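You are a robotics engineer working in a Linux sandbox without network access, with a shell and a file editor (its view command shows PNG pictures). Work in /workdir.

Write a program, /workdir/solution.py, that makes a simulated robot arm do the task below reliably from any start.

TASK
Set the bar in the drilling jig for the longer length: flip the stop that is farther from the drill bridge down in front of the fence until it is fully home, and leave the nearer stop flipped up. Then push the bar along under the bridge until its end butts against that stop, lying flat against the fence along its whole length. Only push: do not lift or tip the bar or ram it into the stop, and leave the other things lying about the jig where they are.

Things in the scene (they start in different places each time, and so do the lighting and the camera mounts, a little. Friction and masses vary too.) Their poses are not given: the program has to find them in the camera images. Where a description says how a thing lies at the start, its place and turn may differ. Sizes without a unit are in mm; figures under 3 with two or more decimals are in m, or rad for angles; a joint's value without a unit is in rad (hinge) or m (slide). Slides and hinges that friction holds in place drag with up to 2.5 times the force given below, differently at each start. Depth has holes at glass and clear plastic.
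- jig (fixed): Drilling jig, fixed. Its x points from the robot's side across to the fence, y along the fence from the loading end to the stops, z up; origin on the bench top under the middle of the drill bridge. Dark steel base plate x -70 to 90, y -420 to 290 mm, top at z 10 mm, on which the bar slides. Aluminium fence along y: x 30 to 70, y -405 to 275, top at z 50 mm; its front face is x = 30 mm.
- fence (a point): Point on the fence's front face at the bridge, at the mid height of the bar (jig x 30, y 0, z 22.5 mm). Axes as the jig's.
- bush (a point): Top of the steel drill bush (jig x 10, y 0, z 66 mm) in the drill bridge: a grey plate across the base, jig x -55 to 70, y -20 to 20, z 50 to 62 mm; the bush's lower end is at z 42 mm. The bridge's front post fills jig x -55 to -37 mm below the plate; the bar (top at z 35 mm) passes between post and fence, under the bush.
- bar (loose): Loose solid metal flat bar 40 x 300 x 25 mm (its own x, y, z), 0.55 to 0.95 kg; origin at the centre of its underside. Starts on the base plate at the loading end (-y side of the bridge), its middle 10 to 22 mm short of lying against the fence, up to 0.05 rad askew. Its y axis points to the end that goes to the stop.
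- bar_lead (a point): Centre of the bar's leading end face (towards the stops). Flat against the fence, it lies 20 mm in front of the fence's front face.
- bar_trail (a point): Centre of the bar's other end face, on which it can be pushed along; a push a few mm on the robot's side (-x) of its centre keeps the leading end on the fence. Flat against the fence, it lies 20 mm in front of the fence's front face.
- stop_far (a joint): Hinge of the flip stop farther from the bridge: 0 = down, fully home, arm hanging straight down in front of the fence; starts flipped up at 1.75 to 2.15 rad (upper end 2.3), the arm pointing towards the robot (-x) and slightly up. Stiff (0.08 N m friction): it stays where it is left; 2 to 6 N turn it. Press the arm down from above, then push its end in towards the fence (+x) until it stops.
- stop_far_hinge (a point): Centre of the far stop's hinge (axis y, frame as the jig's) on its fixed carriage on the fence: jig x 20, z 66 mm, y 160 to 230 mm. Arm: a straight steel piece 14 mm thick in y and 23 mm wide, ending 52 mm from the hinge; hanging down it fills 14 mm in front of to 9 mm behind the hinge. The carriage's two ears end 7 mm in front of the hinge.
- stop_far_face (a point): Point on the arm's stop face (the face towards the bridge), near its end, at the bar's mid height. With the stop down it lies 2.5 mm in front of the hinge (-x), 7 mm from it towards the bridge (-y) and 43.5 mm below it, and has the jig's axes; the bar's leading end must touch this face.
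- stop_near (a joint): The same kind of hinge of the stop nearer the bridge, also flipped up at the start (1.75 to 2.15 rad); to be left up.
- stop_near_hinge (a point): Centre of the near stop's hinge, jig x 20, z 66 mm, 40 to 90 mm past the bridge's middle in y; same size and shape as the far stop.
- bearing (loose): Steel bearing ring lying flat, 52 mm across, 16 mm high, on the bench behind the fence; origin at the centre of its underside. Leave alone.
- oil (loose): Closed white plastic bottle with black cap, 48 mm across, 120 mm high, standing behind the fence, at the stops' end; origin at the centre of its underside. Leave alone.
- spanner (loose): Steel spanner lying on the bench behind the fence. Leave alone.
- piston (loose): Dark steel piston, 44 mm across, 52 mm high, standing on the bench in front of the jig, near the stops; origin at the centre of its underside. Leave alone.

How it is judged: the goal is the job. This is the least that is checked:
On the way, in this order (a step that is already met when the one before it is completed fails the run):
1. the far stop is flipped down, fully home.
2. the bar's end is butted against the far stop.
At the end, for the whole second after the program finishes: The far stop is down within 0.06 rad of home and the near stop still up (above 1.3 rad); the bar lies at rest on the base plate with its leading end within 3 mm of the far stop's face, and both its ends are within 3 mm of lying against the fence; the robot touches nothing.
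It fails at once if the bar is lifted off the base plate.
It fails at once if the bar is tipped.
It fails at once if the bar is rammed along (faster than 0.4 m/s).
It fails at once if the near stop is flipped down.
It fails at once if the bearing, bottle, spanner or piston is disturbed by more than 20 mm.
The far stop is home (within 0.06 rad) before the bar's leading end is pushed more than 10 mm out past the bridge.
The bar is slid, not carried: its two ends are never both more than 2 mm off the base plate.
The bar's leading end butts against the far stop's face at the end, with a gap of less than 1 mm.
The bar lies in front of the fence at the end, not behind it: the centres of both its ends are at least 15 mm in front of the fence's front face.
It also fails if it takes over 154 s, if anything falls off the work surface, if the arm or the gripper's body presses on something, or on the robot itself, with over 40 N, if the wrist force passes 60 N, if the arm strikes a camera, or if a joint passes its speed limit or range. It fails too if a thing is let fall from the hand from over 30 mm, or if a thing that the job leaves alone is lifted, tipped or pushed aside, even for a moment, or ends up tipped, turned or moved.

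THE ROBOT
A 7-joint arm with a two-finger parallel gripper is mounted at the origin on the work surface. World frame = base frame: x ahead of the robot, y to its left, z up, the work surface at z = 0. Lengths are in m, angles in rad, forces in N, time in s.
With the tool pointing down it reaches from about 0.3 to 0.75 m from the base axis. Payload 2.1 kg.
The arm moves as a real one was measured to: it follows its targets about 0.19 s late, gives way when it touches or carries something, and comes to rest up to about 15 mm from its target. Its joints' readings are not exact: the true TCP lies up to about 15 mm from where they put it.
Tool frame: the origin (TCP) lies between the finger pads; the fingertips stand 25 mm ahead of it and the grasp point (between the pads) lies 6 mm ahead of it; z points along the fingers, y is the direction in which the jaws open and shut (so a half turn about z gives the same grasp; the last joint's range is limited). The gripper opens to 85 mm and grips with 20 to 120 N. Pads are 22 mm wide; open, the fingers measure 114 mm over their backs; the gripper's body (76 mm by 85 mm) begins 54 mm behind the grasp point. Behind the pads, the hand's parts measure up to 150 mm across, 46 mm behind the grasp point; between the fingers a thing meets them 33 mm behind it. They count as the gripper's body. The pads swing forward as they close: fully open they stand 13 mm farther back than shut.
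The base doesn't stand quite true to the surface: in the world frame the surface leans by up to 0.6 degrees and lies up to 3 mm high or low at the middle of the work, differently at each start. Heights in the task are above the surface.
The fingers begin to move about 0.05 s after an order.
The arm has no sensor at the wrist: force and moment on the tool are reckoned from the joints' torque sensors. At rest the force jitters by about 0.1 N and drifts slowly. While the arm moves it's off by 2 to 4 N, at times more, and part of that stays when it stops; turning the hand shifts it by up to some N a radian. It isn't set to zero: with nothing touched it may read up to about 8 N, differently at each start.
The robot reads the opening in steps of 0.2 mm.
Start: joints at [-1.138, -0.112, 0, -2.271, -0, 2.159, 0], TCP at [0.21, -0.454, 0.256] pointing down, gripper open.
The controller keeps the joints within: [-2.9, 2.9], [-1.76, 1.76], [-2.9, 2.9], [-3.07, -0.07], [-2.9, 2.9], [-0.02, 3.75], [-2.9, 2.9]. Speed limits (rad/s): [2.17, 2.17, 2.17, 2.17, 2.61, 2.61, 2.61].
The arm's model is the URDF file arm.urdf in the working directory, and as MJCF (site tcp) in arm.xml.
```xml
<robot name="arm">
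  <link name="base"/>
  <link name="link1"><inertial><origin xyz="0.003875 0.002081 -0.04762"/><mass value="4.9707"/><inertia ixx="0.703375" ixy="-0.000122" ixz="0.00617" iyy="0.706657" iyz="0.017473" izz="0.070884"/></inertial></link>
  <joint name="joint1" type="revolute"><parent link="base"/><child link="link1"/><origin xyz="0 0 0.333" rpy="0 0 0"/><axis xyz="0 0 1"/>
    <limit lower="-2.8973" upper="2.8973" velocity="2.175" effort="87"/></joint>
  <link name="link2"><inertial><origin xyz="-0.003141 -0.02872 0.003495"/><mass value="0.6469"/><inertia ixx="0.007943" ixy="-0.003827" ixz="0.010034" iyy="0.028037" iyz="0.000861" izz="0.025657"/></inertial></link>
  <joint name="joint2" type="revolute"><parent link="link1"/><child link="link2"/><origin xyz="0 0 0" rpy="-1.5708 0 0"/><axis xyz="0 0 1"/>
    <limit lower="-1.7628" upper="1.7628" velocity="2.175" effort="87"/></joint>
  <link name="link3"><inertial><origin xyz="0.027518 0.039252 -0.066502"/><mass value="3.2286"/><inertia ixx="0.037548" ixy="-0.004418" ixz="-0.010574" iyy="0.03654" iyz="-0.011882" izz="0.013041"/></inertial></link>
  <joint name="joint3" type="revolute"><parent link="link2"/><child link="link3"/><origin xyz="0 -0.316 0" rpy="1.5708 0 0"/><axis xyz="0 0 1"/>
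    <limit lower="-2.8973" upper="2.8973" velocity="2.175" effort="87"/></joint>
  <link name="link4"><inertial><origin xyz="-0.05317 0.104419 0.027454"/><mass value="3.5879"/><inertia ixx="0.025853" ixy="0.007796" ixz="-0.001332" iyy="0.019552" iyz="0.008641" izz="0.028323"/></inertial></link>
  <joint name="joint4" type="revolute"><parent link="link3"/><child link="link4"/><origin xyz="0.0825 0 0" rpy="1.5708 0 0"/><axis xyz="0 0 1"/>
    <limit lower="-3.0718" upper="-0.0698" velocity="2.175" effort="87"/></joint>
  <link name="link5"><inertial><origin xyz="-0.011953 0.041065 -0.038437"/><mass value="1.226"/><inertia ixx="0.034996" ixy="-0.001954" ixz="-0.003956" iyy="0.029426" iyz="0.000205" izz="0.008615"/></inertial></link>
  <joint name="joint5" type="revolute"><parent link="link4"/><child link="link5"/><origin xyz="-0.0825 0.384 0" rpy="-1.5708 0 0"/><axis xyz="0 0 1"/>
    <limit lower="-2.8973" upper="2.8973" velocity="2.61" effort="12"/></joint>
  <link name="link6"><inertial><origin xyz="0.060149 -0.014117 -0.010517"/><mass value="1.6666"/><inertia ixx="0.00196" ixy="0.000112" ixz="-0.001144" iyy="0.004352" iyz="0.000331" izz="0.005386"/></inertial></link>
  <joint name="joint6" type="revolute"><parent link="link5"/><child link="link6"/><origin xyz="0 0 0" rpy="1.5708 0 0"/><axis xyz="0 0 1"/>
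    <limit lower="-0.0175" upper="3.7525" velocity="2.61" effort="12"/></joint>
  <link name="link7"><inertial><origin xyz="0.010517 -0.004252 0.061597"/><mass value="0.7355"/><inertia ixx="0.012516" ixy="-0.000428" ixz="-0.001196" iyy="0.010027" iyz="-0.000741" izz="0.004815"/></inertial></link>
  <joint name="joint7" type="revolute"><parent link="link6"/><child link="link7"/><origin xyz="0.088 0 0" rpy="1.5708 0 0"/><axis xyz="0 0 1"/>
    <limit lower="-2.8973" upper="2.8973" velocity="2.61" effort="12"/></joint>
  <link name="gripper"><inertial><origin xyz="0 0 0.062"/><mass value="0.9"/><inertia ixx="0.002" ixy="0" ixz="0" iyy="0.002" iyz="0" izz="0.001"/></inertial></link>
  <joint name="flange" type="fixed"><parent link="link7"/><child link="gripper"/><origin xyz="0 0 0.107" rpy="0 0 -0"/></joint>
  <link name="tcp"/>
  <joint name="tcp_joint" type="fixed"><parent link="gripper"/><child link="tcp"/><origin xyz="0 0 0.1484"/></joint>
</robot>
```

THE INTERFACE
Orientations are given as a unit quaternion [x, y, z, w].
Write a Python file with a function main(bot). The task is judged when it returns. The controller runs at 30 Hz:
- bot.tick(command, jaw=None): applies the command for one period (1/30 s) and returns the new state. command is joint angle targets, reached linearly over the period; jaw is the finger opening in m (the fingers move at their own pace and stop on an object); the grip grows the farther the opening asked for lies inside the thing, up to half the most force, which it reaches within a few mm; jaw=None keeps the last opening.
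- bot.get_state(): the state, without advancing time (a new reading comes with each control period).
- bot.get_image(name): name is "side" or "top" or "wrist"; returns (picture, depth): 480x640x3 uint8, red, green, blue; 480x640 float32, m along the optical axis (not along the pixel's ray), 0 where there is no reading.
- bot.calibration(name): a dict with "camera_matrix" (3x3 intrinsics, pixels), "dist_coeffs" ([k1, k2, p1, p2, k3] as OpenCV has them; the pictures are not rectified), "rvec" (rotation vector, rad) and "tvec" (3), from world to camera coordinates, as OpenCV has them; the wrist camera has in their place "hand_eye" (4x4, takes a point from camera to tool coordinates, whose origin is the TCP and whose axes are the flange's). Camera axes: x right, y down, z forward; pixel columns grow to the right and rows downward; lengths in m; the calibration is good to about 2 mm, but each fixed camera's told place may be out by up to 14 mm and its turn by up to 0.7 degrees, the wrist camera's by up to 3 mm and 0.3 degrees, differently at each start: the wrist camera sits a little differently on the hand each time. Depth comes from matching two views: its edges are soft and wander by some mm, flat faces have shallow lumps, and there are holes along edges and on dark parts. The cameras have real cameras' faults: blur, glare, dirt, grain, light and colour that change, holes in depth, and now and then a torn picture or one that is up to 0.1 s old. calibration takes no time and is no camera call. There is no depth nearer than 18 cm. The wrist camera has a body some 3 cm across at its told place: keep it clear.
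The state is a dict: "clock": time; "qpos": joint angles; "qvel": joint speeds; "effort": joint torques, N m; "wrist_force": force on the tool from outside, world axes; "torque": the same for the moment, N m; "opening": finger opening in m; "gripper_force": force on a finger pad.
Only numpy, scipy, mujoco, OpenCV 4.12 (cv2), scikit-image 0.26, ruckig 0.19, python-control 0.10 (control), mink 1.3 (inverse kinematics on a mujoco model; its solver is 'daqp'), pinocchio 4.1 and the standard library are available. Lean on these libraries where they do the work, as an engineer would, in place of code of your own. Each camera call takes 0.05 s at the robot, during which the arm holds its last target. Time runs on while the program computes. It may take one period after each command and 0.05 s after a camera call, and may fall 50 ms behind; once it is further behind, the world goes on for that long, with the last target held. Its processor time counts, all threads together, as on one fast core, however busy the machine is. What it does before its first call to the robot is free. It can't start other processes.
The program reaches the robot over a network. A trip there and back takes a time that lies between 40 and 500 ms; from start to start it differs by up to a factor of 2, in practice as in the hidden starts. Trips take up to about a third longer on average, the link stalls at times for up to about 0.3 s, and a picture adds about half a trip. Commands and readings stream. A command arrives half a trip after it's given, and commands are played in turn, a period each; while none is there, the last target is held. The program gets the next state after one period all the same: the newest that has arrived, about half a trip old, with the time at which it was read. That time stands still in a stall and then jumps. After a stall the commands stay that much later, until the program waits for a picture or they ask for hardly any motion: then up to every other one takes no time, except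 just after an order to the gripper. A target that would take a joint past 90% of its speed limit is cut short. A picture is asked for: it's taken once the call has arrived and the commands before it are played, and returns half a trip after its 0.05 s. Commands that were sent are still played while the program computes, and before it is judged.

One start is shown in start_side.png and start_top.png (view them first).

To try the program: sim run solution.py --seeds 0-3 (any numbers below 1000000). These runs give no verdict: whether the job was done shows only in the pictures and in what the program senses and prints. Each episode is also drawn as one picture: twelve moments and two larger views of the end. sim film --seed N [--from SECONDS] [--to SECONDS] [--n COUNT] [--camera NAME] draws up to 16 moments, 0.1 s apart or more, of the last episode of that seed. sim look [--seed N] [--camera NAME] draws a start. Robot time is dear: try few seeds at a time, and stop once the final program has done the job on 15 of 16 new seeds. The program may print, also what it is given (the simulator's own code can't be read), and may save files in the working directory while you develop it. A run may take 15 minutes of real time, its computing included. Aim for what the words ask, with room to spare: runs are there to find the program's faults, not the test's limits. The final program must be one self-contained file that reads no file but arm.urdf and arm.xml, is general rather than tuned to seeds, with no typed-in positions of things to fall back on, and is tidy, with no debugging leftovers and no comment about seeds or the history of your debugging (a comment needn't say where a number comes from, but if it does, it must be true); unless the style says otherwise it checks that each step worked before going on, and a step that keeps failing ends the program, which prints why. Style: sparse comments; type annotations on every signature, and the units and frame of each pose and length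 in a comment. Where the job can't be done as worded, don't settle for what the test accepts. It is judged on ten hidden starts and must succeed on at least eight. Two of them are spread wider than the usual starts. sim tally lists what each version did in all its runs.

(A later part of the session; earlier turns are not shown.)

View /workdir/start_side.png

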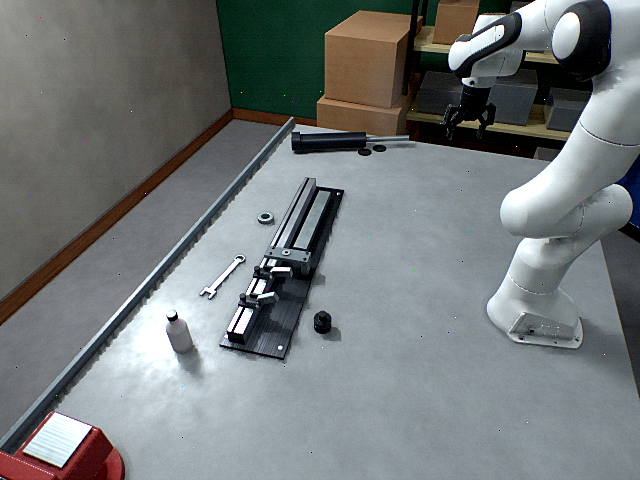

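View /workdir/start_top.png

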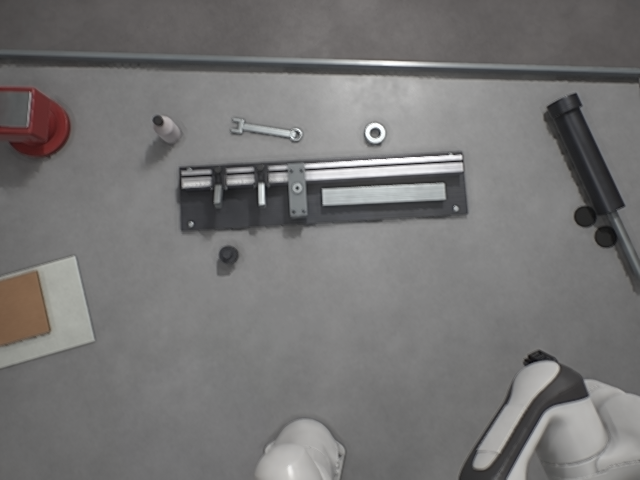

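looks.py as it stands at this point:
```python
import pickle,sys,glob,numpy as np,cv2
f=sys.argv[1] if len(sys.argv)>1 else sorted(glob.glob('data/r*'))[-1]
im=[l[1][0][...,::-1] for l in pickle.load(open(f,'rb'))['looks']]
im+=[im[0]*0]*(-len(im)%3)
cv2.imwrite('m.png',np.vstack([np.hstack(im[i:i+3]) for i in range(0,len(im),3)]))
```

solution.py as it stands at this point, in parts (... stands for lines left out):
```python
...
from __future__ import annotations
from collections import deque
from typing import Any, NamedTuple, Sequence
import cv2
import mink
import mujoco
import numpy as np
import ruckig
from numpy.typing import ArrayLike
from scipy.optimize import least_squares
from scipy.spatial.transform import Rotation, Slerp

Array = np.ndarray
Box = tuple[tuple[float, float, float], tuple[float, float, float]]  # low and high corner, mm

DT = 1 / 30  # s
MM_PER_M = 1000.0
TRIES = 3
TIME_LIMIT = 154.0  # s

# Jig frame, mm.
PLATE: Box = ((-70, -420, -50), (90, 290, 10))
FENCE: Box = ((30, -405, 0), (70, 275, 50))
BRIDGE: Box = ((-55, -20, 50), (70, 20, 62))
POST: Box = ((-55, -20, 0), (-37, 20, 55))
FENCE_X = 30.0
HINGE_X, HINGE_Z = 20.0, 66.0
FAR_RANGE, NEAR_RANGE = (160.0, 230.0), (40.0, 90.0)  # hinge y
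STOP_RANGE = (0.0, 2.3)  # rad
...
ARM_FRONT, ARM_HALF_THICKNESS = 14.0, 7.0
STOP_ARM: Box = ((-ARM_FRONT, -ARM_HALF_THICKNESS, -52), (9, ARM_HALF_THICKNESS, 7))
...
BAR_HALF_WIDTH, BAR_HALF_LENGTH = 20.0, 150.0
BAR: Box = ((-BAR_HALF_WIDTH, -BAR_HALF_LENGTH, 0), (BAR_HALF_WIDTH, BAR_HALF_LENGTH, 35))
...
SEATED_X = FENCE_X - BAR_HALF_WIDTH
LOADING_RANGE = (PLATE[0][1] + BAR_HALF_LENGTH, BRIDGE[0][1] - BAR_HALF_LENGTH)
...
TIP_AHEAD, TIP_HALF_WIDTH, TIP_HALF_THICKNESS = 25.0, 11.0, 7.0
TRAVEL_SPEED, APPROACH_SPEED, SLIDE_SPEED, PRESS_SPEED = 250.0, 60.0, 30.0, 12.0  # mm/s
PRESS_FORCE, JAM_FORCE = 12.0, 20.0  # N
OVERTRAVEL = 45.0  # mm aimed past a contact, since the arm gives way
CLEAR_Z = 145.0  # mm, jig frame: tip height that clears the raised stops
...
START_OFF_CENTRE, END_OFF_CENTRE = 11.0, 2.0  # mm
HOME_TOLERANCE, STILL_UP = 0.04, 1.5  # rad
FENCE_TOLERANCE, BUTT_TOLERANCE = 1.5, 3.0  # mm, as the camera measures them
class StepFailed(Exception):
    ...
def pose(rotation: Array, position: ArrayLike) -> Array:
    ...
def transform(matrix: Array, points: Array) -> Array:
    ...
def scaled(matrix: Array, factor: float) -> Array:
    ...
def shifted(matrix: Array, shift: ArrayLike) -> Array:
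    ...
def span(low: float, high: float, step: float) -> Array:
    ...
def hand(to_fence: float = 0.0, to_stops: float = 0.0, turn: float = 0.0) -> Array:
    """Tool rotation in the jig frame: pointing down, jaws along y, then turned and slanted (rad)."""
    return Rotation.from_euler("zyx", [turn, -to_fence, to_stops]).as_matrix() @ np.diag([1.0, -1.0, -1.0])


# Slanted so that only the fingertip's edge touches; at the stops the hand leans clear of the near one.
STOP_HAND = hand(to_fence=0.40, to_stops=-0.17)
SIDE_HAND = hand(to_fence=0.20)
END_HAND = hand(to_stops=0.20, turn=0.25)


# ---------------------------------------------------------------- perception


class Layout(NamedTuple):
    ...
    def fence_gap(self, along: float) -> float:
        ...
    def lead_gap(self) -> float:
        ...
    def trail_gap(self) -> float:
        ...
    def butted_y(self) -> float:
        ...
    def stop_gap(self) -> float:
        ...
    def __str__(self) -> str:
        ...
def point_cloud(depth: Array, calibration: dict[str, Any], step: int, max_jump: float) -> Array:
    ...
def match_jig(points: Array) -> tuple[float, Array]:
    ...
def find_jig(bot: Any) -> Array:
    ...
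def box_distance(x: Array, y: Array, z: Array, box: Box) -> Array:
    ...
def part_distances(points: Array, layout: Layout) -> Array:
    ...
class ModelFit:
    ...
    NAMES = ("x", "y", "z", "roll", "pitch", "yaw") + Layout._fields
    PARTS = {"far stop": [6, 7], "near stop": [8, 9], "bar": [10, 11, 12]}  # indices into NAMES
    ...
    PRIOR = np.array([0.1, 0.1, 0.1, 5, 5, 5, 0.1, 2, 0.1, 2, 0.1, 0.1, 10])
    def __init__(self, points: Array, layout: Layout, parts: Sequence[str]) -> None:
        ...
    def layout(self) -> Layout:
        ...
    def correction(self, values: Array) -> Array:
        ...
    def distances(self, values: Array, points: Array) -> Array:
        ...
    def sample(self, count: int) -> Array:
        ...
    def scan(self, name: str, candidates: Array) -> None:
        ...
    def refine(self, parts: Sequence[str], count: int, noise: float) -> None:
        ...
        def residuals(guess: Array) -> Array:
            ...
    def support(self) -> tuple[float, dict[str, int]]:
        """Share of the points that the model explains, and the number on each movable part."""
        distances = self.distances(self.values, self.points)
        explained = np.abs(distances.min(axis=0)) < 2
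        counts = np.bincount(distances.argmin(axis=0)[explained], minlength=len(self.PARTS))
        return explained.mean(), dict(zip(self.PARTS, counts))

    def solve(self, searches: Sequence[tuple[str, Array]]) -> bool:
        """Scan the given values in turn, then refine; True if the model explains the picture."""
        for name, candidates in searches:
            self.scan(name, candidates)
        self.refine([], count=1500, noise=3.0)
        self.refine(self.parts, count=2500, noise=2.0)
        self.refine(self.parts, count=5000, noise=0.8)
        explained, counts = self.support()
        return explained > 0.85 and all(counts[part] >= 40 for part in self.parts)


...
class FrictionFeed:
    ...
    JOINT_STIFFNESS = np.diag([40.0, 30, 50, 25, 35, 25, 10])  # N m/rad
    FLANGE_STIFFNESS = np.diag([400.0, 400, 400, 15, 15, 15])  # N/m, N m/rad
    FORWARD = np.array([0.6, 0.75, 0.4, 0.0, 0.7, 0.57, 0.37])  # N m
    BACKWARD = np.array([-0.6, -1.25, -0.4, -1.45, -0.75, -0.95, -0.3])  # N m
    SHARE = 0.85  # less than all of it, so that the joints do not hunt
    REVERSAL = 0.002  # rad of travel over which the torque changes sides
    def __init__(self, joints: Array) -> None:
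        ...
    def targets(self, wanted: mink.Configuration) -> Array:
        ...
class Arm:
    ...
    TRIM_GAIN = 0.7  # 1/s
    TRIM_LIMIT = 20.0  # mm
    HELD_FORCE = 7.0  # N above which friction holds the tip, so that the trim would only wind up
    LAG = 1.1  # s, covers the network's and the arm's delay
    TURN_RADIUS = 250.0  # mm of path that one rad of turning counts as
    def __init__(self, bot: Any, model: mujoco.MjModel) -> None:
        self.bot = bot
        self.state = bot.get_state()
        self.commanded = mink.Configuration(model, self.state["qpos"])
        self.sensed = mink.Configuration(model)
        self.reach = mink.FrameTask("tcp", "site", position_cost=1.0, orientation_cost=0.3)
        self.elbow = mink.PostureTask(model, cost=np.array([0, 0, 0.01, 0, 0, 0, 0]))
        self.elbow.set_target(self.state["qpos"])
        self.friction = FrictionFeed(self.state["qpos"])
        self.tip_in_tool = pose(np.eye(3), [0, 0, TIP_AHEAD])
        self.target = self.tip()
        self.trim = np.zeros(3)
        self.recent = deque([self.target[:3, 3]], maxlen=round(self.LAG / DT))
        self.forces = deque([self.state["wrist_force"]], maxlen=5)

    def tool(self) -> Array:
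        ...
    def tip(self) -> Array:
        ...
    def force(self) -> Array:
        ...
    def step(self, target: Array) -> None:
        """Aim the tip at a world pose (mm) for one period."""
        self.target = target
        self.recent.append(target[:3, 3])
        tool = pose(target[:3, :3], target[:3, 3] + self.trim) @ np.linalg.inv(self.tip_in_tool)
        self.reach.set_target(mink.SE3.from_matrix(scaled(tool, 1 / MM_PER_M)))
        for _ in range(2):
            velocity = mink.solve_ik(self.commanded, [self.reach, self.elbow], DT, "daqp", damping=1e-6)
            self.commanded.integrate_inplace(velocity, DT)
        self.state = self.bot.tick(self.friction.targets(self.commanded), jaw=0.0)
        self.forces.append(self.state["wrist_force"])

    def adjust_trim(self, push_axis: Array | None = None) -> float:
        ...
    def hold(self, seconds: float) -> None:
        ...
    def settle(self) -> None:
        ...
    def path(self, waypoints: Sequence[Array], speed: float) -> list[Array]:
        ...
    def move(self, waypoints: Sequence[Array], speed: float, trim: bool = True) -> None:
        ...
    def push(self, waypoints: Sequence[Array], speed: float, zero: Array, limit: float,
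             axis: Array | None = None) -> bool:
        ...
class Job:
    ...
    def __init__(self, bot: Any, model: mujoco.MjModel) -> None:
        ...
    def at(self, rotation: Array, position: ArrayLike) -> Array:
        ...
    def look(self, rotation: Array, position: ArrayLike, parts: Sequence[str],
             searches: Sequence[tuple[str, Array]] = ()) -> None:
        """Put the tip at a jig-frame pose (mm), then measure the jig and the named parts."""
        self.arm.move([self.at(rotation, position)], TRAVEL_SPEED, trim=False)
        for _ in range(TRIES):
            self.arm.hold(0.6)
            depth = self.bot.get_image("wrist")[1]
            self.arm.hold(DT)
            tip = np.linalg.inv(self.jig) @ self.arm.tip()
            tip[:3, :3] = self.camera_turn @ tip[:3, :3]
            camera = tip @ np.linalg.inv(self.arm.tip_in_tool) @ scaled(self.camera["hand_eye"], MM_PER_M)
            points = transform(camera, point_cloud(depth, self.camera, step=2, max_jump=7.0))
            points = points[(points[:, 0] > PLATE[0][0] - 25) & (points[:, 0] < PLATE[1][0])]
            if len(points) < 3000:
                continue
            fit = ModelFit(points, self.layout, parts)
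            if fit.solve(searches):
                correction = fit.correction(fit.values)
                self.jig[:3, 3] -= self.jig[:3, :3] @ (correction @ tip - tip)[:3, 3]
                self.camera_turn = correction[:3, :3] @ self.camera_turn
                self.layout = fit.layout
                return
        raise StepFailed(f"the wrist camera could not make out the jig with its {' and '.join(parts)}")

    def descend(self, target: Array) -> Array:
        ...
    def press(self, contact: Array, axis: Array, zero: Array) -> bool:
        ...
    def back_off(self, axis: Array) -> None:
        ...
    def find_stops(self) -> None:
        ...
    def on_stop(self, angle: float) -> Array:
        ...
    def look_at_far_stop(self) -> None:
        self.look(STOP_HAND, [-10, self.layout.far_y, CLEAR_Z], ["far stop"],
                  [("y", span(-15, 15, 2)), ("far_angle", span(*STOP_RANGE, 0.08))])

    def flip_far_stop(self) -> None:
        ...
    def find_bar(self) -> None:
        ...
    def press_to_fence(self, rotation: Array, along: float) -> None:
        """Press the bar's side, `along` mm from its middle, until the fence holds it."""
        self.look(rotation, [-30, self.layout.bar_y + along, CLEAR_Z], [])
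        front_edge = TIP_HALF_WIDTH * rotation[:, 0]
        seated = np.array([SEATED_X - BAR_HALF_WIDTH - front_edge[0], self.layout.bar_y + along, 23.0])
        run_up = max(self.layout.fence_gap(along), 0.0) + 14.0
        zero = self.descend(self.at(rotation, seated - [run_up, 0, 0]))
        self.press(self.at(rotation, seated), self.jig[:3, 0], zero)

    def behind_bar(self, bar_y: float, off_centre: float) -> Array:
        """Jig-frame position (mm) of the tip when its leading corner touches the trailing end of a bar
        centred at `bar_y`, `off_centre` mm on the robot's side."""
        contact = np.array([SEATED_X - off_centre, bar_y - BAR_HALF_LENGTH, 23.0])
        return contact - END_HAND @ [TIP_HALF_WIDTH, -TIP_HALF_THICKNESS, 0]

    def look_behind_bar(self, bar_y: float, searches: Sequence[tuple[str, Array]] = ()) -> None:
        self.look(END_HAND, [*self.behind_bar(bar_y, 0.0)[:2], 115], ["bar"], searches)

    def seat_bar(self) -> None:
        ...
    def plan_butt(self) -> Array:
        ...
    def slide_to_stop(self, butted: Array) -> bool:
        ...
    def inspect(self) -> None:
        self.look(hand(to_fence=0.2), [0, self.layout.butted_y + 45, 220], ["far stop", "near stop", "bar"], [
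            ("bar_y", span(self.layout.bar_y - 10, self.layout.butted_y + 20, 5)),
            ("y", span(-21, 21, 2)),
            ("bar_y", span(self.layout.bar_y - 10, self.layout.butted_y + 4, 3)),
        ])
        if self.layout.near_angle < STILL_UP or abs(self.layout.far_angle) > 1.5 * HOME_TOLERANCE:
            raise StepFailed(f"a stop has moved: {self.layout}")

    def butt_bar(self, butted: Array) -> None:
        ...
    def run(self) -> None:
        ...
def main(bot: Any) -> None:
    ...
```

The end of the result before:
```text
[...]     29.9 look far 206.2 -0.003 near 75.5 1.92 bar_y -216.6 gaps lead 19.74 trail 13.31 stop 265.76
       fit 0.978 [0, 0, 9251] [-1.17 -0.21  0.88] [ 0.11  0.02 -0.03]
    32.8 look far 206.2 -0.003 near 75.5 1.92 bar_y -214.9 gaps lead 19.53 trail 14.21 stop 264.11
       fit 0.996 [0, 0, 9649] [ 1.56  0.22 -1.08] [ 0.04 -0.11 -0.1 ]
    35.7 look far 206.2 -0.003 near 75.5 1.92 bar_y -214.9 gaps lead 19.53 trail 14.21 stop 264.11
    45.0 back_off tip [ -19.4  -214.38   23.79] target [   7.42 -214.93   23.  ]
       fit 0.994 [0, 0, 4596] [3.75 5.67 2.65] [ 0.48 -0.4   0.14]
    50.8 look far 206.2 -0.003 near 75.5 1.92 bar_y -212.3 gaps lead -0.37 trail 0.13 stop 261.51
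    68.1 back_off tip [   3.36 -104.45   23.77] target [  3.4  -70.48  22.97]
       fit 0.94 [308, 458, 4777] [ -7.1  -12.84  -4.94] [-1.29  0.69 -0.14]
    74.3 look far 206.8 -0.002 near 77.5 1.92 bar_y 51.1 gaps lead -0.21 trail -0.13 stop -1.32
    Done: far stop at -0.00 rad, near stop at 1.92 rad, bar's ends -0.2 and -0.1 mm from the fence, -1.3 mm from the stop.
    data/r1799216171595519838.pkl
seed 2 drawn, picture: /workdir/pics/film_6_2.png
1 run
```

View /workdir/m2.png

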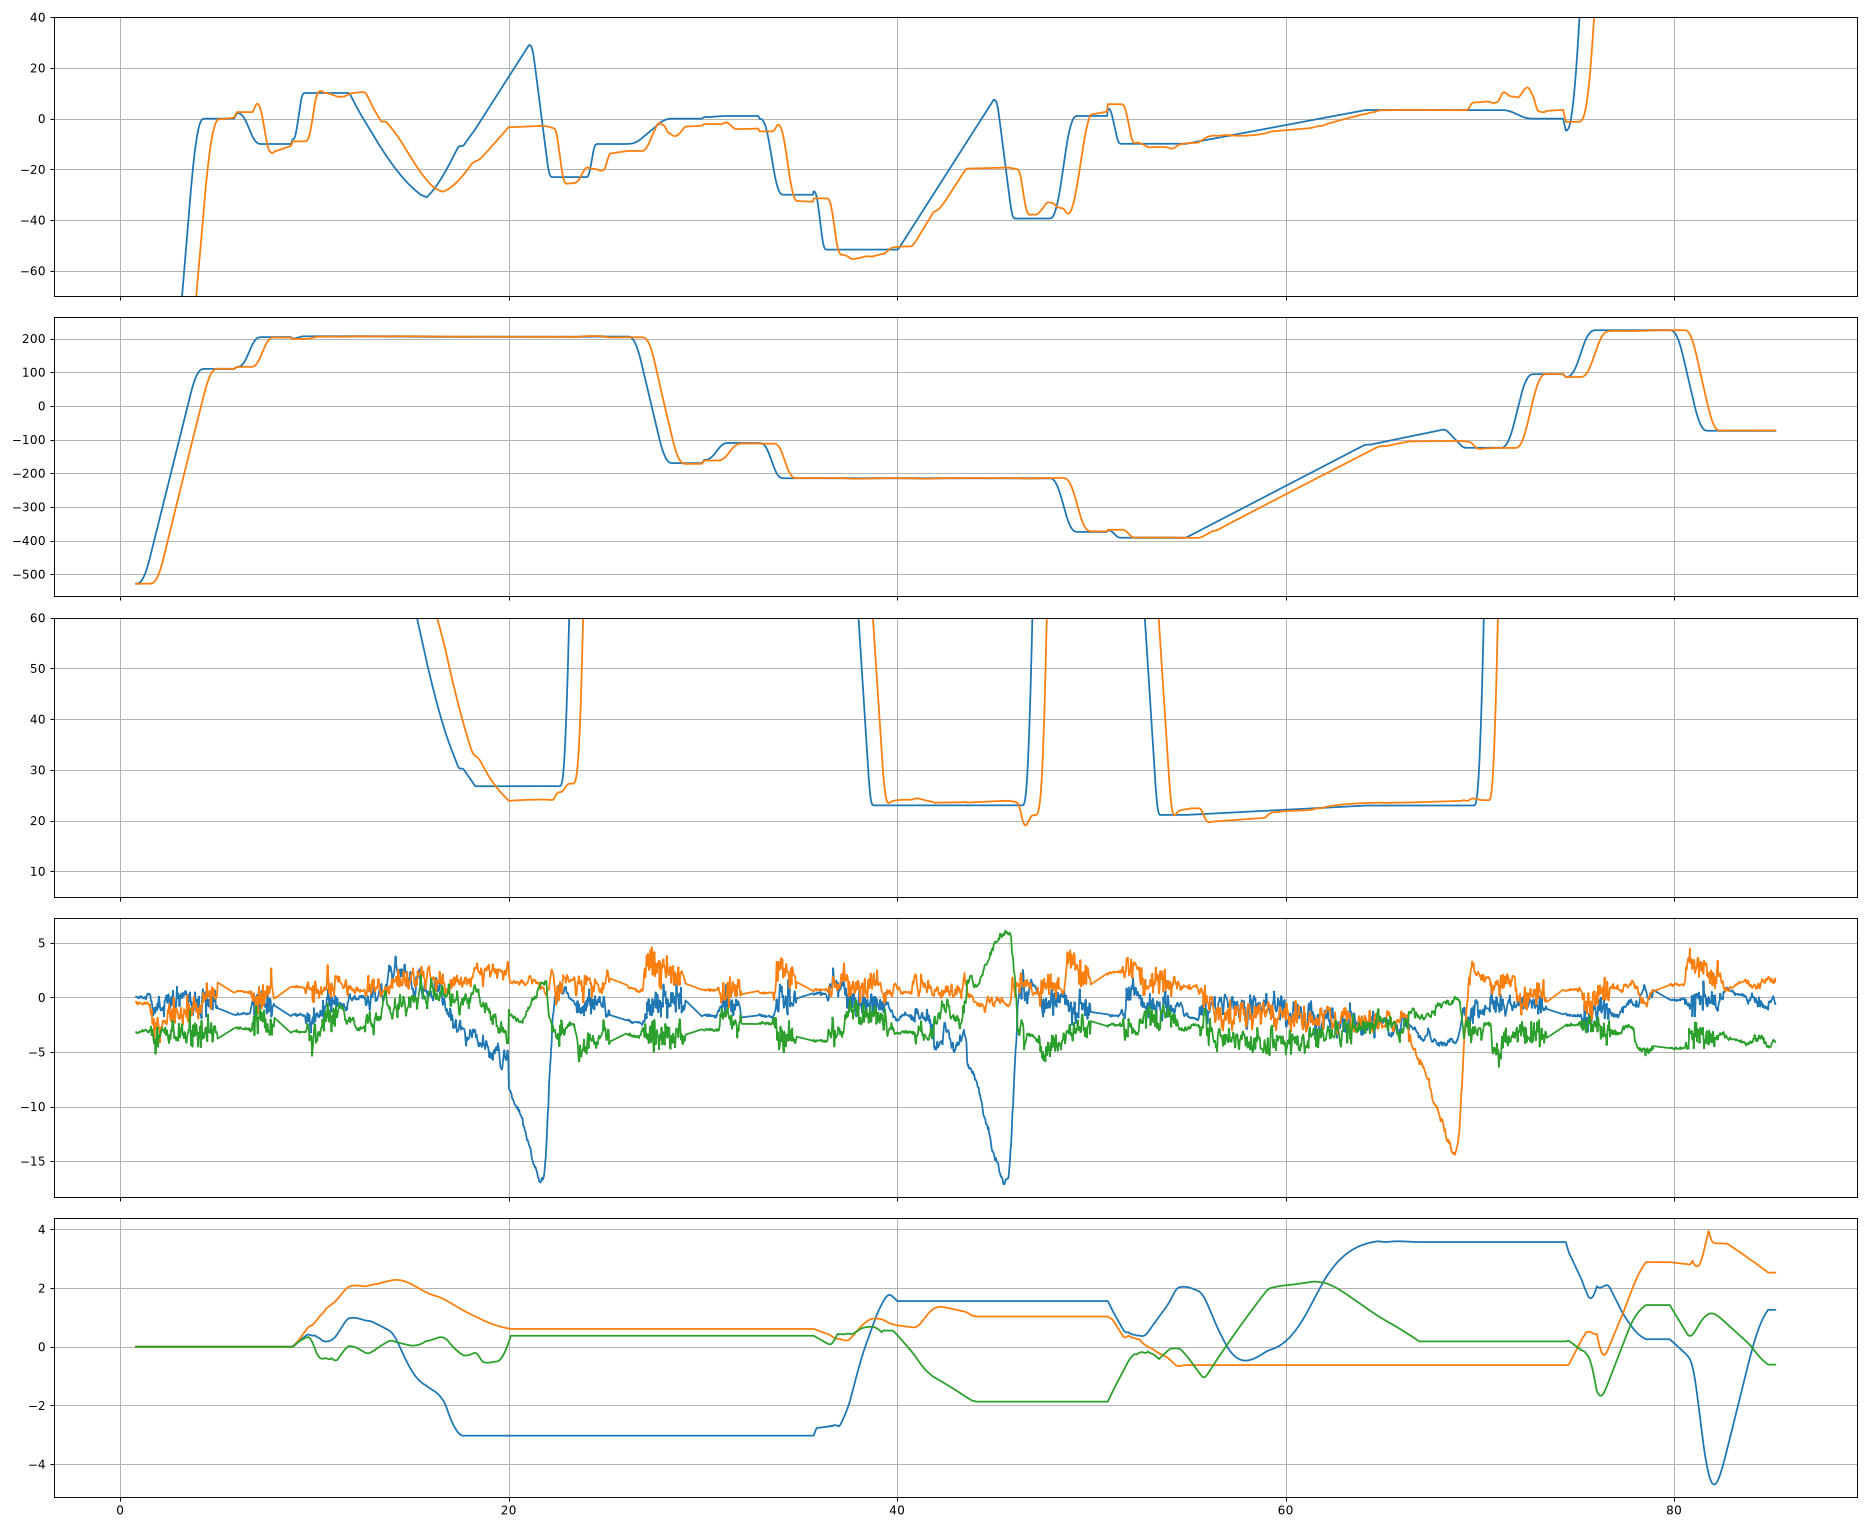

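```bash
cd /workdir; cat > close.py <<'E'
import pickle,sys,glob,numpy as np,cv2
n=int(sys.argv[1]); rows=[]
for f in sorted(glob.glob('data/r*'))[-n:]:
    im=[l[1][0][...,::-1] for l in pickle.load(open(f,'rb'))['looks']][-2:]
    rows.append(np.hstack([cv2.resize((255*(i[30:180,240:400]/255)**.7).astype(np.uint8),None,fx=3,fy=3,interpolation=cv2.INTER_CUBIC) for i in im]))
rows+=[rows[0]*0]*(n%2)
cv2.imwrite('m.png',np.vstack([np.hstack(rows[i:i+2]) for i in range(0,len(rows),2)]))
E
python close.py 1; cp m.png m2.png; python looks.py
```

View /workdir/m.png

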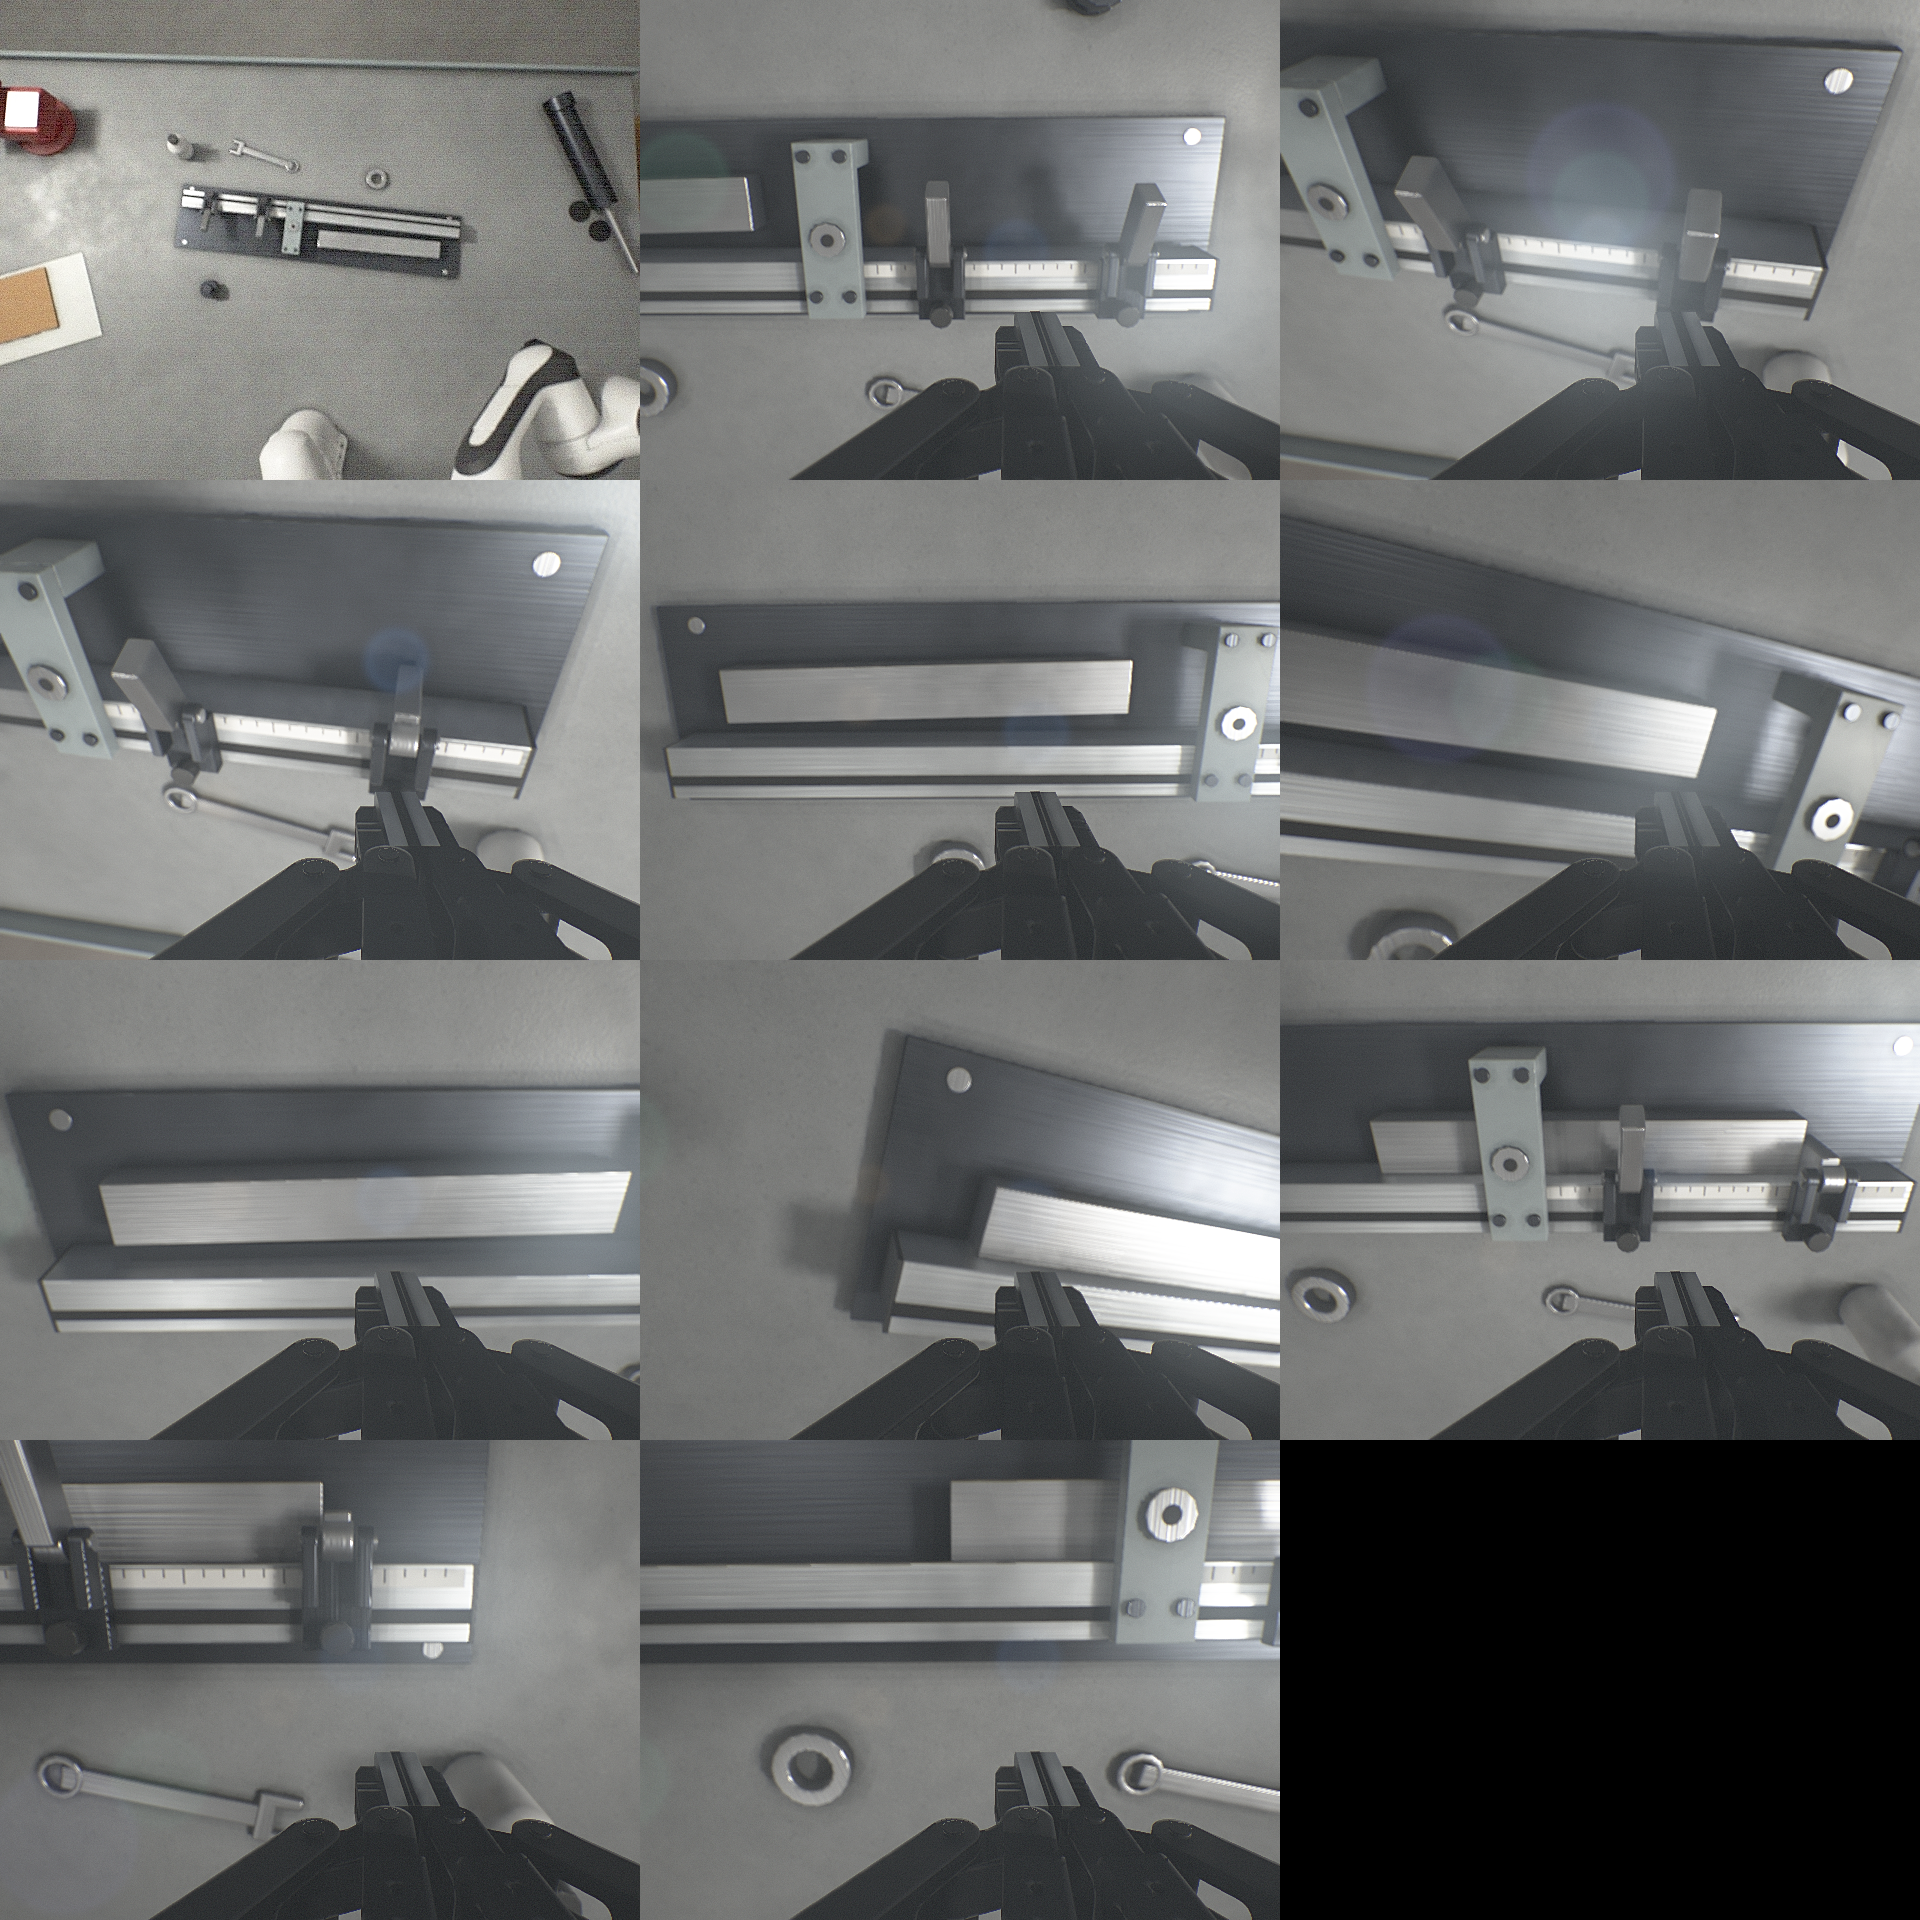

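```bash
cd /workdir; cat > edit2.py <<'E'
s=open('solution.py').read()
def rep(a,b):
    global s
    assert s.count(a)==1,a
    s=s.replace(a,b)
rep("END_HAND = hand(to_stops=0.20","END_HAND = hand(to_fence=0.15, to_stops=0.20")
rep("bar_y - BAR_HALF_LENGTH, 23.0])","bar_y - BAR_HALF_LENGTH, 25.0])")
rep("orientation_cost=0.3","orientation_cost=0.08")
rep('''        self.state = bot.get_state()
''','''        self.state = bot.get_state()
        model.joint("joint4").range[1] = -0.7  # rad: at full stretch, slant the hand and keep the elbow bent
        self.limits = [mink.ConfigurationLimit(model),
                       mink.VelocityLimit(model, {model.joint(i).name: 0.7 for i in range(7)})]
''')
rep('''            velocity = mink.solve_ik(self.commanded, [self.reach, self.elbow], DT, "daqp", damping=1e-6)
''','''            velocity = mink.solve_ik(self.commanded, [self.reach, self.elbow], DT, "daqp",
                                     damping=1e-6, limits=self.limits)
''')
rep('''CLEAR_Z], [])''','''CLEAR_Z], ["bar"], [REALIGN])''')
rep('''115], ["bar"], searches)''','''115], ["bar"], [*searches, REALIGN])''')
rep('''[("y", span(-15, 15, 2)), ("far_angle"''','''[REALIGN, ("far_angle"''')
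rep('''            ("y", span(-21, 21, 2)),
''','''            REALIGN,
''')
rep('''END_HAND = hand(to_fence=0.15, to_stops=0.20, turn=0.25)
''','''END_HAND = hand(to_fence=0.15, to_stops=0.20, turn=0.25)

REALIGN: Search = ("y", span(-24, 24, 2))  # mm: few edges fix y, so a fit needs a close start in it
''')
s=s.replace("Sequence[tuple[str, Array]]","Sequence[Search]")
rep('''high corner, mm
''','''high corner, mm
Search = tuple[str, Array]  # one of a fit's values by name, and its candidates
''')
open('solution.py','w').write(s)
E
python edit2.py; cat > kin.py <<'E'
from solution import *
import itertools
np.set_printoptions(suppress=True,precision=2,linewidth=170)
class B:
    def __init__(s): s.q=[np.array([-1.138,-0.112,0,-2.271,0,2.159,0])]
    def get_state(s): return dict(qpos=s.q[-1],wrist_force=np.zeros(3))
    def tick(s,q,jaw): s.q.append(q); return s.get_state()
for x,y,a in itertools.product((440,640),(-100,100),(-.2,.2)):
    b=B(); arm=Arm(b,mujoco.MjModel.from_xml_path('arm.xml')); arm.friction.targets=lambda c:c.q.copy(); J=pose(Rotation.from_euler('z',a).as_matrix(),[x,y,0]); err=0;ro=0
    for R,p,v in [(hand(),(0,110,220),250),(STOP_HAND,(-10,230,145),250),(STOP_HAND,(-30,230,60),60),(STOP_HAND,(35,230,25),30),(STOP_HAND,(-20,230,145),250),(hand(),(0,-170,220),250),(END_HAND,(0,-100,115),250),(SIDE_HAND,(-30,-215,145),250),(SIDE_HAND,(-55,-215,23),60),(SIDE_HAND,(10,-215,23),60),(SIDE_HAND,(-40,-215,145),250),(END_HAND,(0,-375,115),250),(END_HAND,(-10,-395,23),60),(END_HAND,(0,-50,23),30),(END_HAND,(0,-100,145),250),(hand(.2),(0,100,220),250)]:
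        for T in arm.path([J@pose(R,p)],v):
            arm.step(T); t=arm.tip(); err=max(err,np.linalg.norm((t-T)[:3,3])); ro=max(ro,Rotation.from_matrix(t[:3,:3]@T[:3,:3].T).magnitude())
    q=np.array(b.q); print(x,y,a,round(err,1),round(ro,2),abs(np.diff(q,axis=0)).max(0)*30,q.min(0),q.max(0))
E
python kin.py
```

```text
440 -100 -0.2 0.0 0.0 [0.67 0.65 0.37 0.84 1.23 0.76 1.4 ] [-1.14 -0.41 -0.   -2.73 -1.2   2.16 -1.35] [ 0.36  0.53  0.02 -1.98  0.74  2.98  1.54]
440 -100 0.2 0.3 0.01 [1.01 0.93 0.77 1.15 1.4  1.01 1.34] [-1.14 -0.49 -0.09 -2.99 -1.8   2.02 -1.43] [ 0.35  0.85  0.06 -1.39  0.57  2.98  1.75]
440 100 -0.2 0.1 0.0 [0.73 0.89 0.24 0.56 1.4  0.82 1.39] [-1.14 -0.56 -0.02 -3.   -0.82  2.14 -1.33] [ 0.75  0.5   0.02 -2.08  0.98  3.17  1.56]
440 100 0.2 0.0 0.0 [0.74 0.66 0.3  0.8  1.22 0.73 1.4 ] [-1.14 -0.64 -0.   -2.76 -1.14  2.12 -1.34] [ 0.8   0.49  0.02 -2.04  0.77  3.    1.53]
640 -100 -0.2 0.0 0.0 [0.53 0.58 0.   0.9  0.94 0.83 1.07] [-1.14 -0.2  -0.   -2.38 -0.77  2.03 -1.03] [ 0.26  0.86  0.   -1.4   0.43  2.81  1.08]
640 -100 0.2 1.7 0.27 [0.55 0.88 0.29 1.4  1.09 1.15 1.15] [-1.14 -0.23 -0.   -2.41 -1.1   1.89 -1.17] [ 0.2   1.27  0.11 -0.7   0.38  2.99  0.97]
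640 100 -0.2 0.0 0.0 [0.58 0.55 0.   0.77 0.79 0.74 1.16] [-1.14 -0.32 -0.   -2.5  -0.62  1.97 -0.94] [ 0.56  0.92  0.   -1.35  0.49  2.94  1.18]
640 100 0.2 0.0 0.0 [0.6  0.67 0.   1.08 0.99 0.91 1.09] [-1.14 -0.36 -0.   -2.53 -0.83  2.   -1.05] [ 0.56  0.99  0.   -1.15  0.42  2.76  1.05]
```

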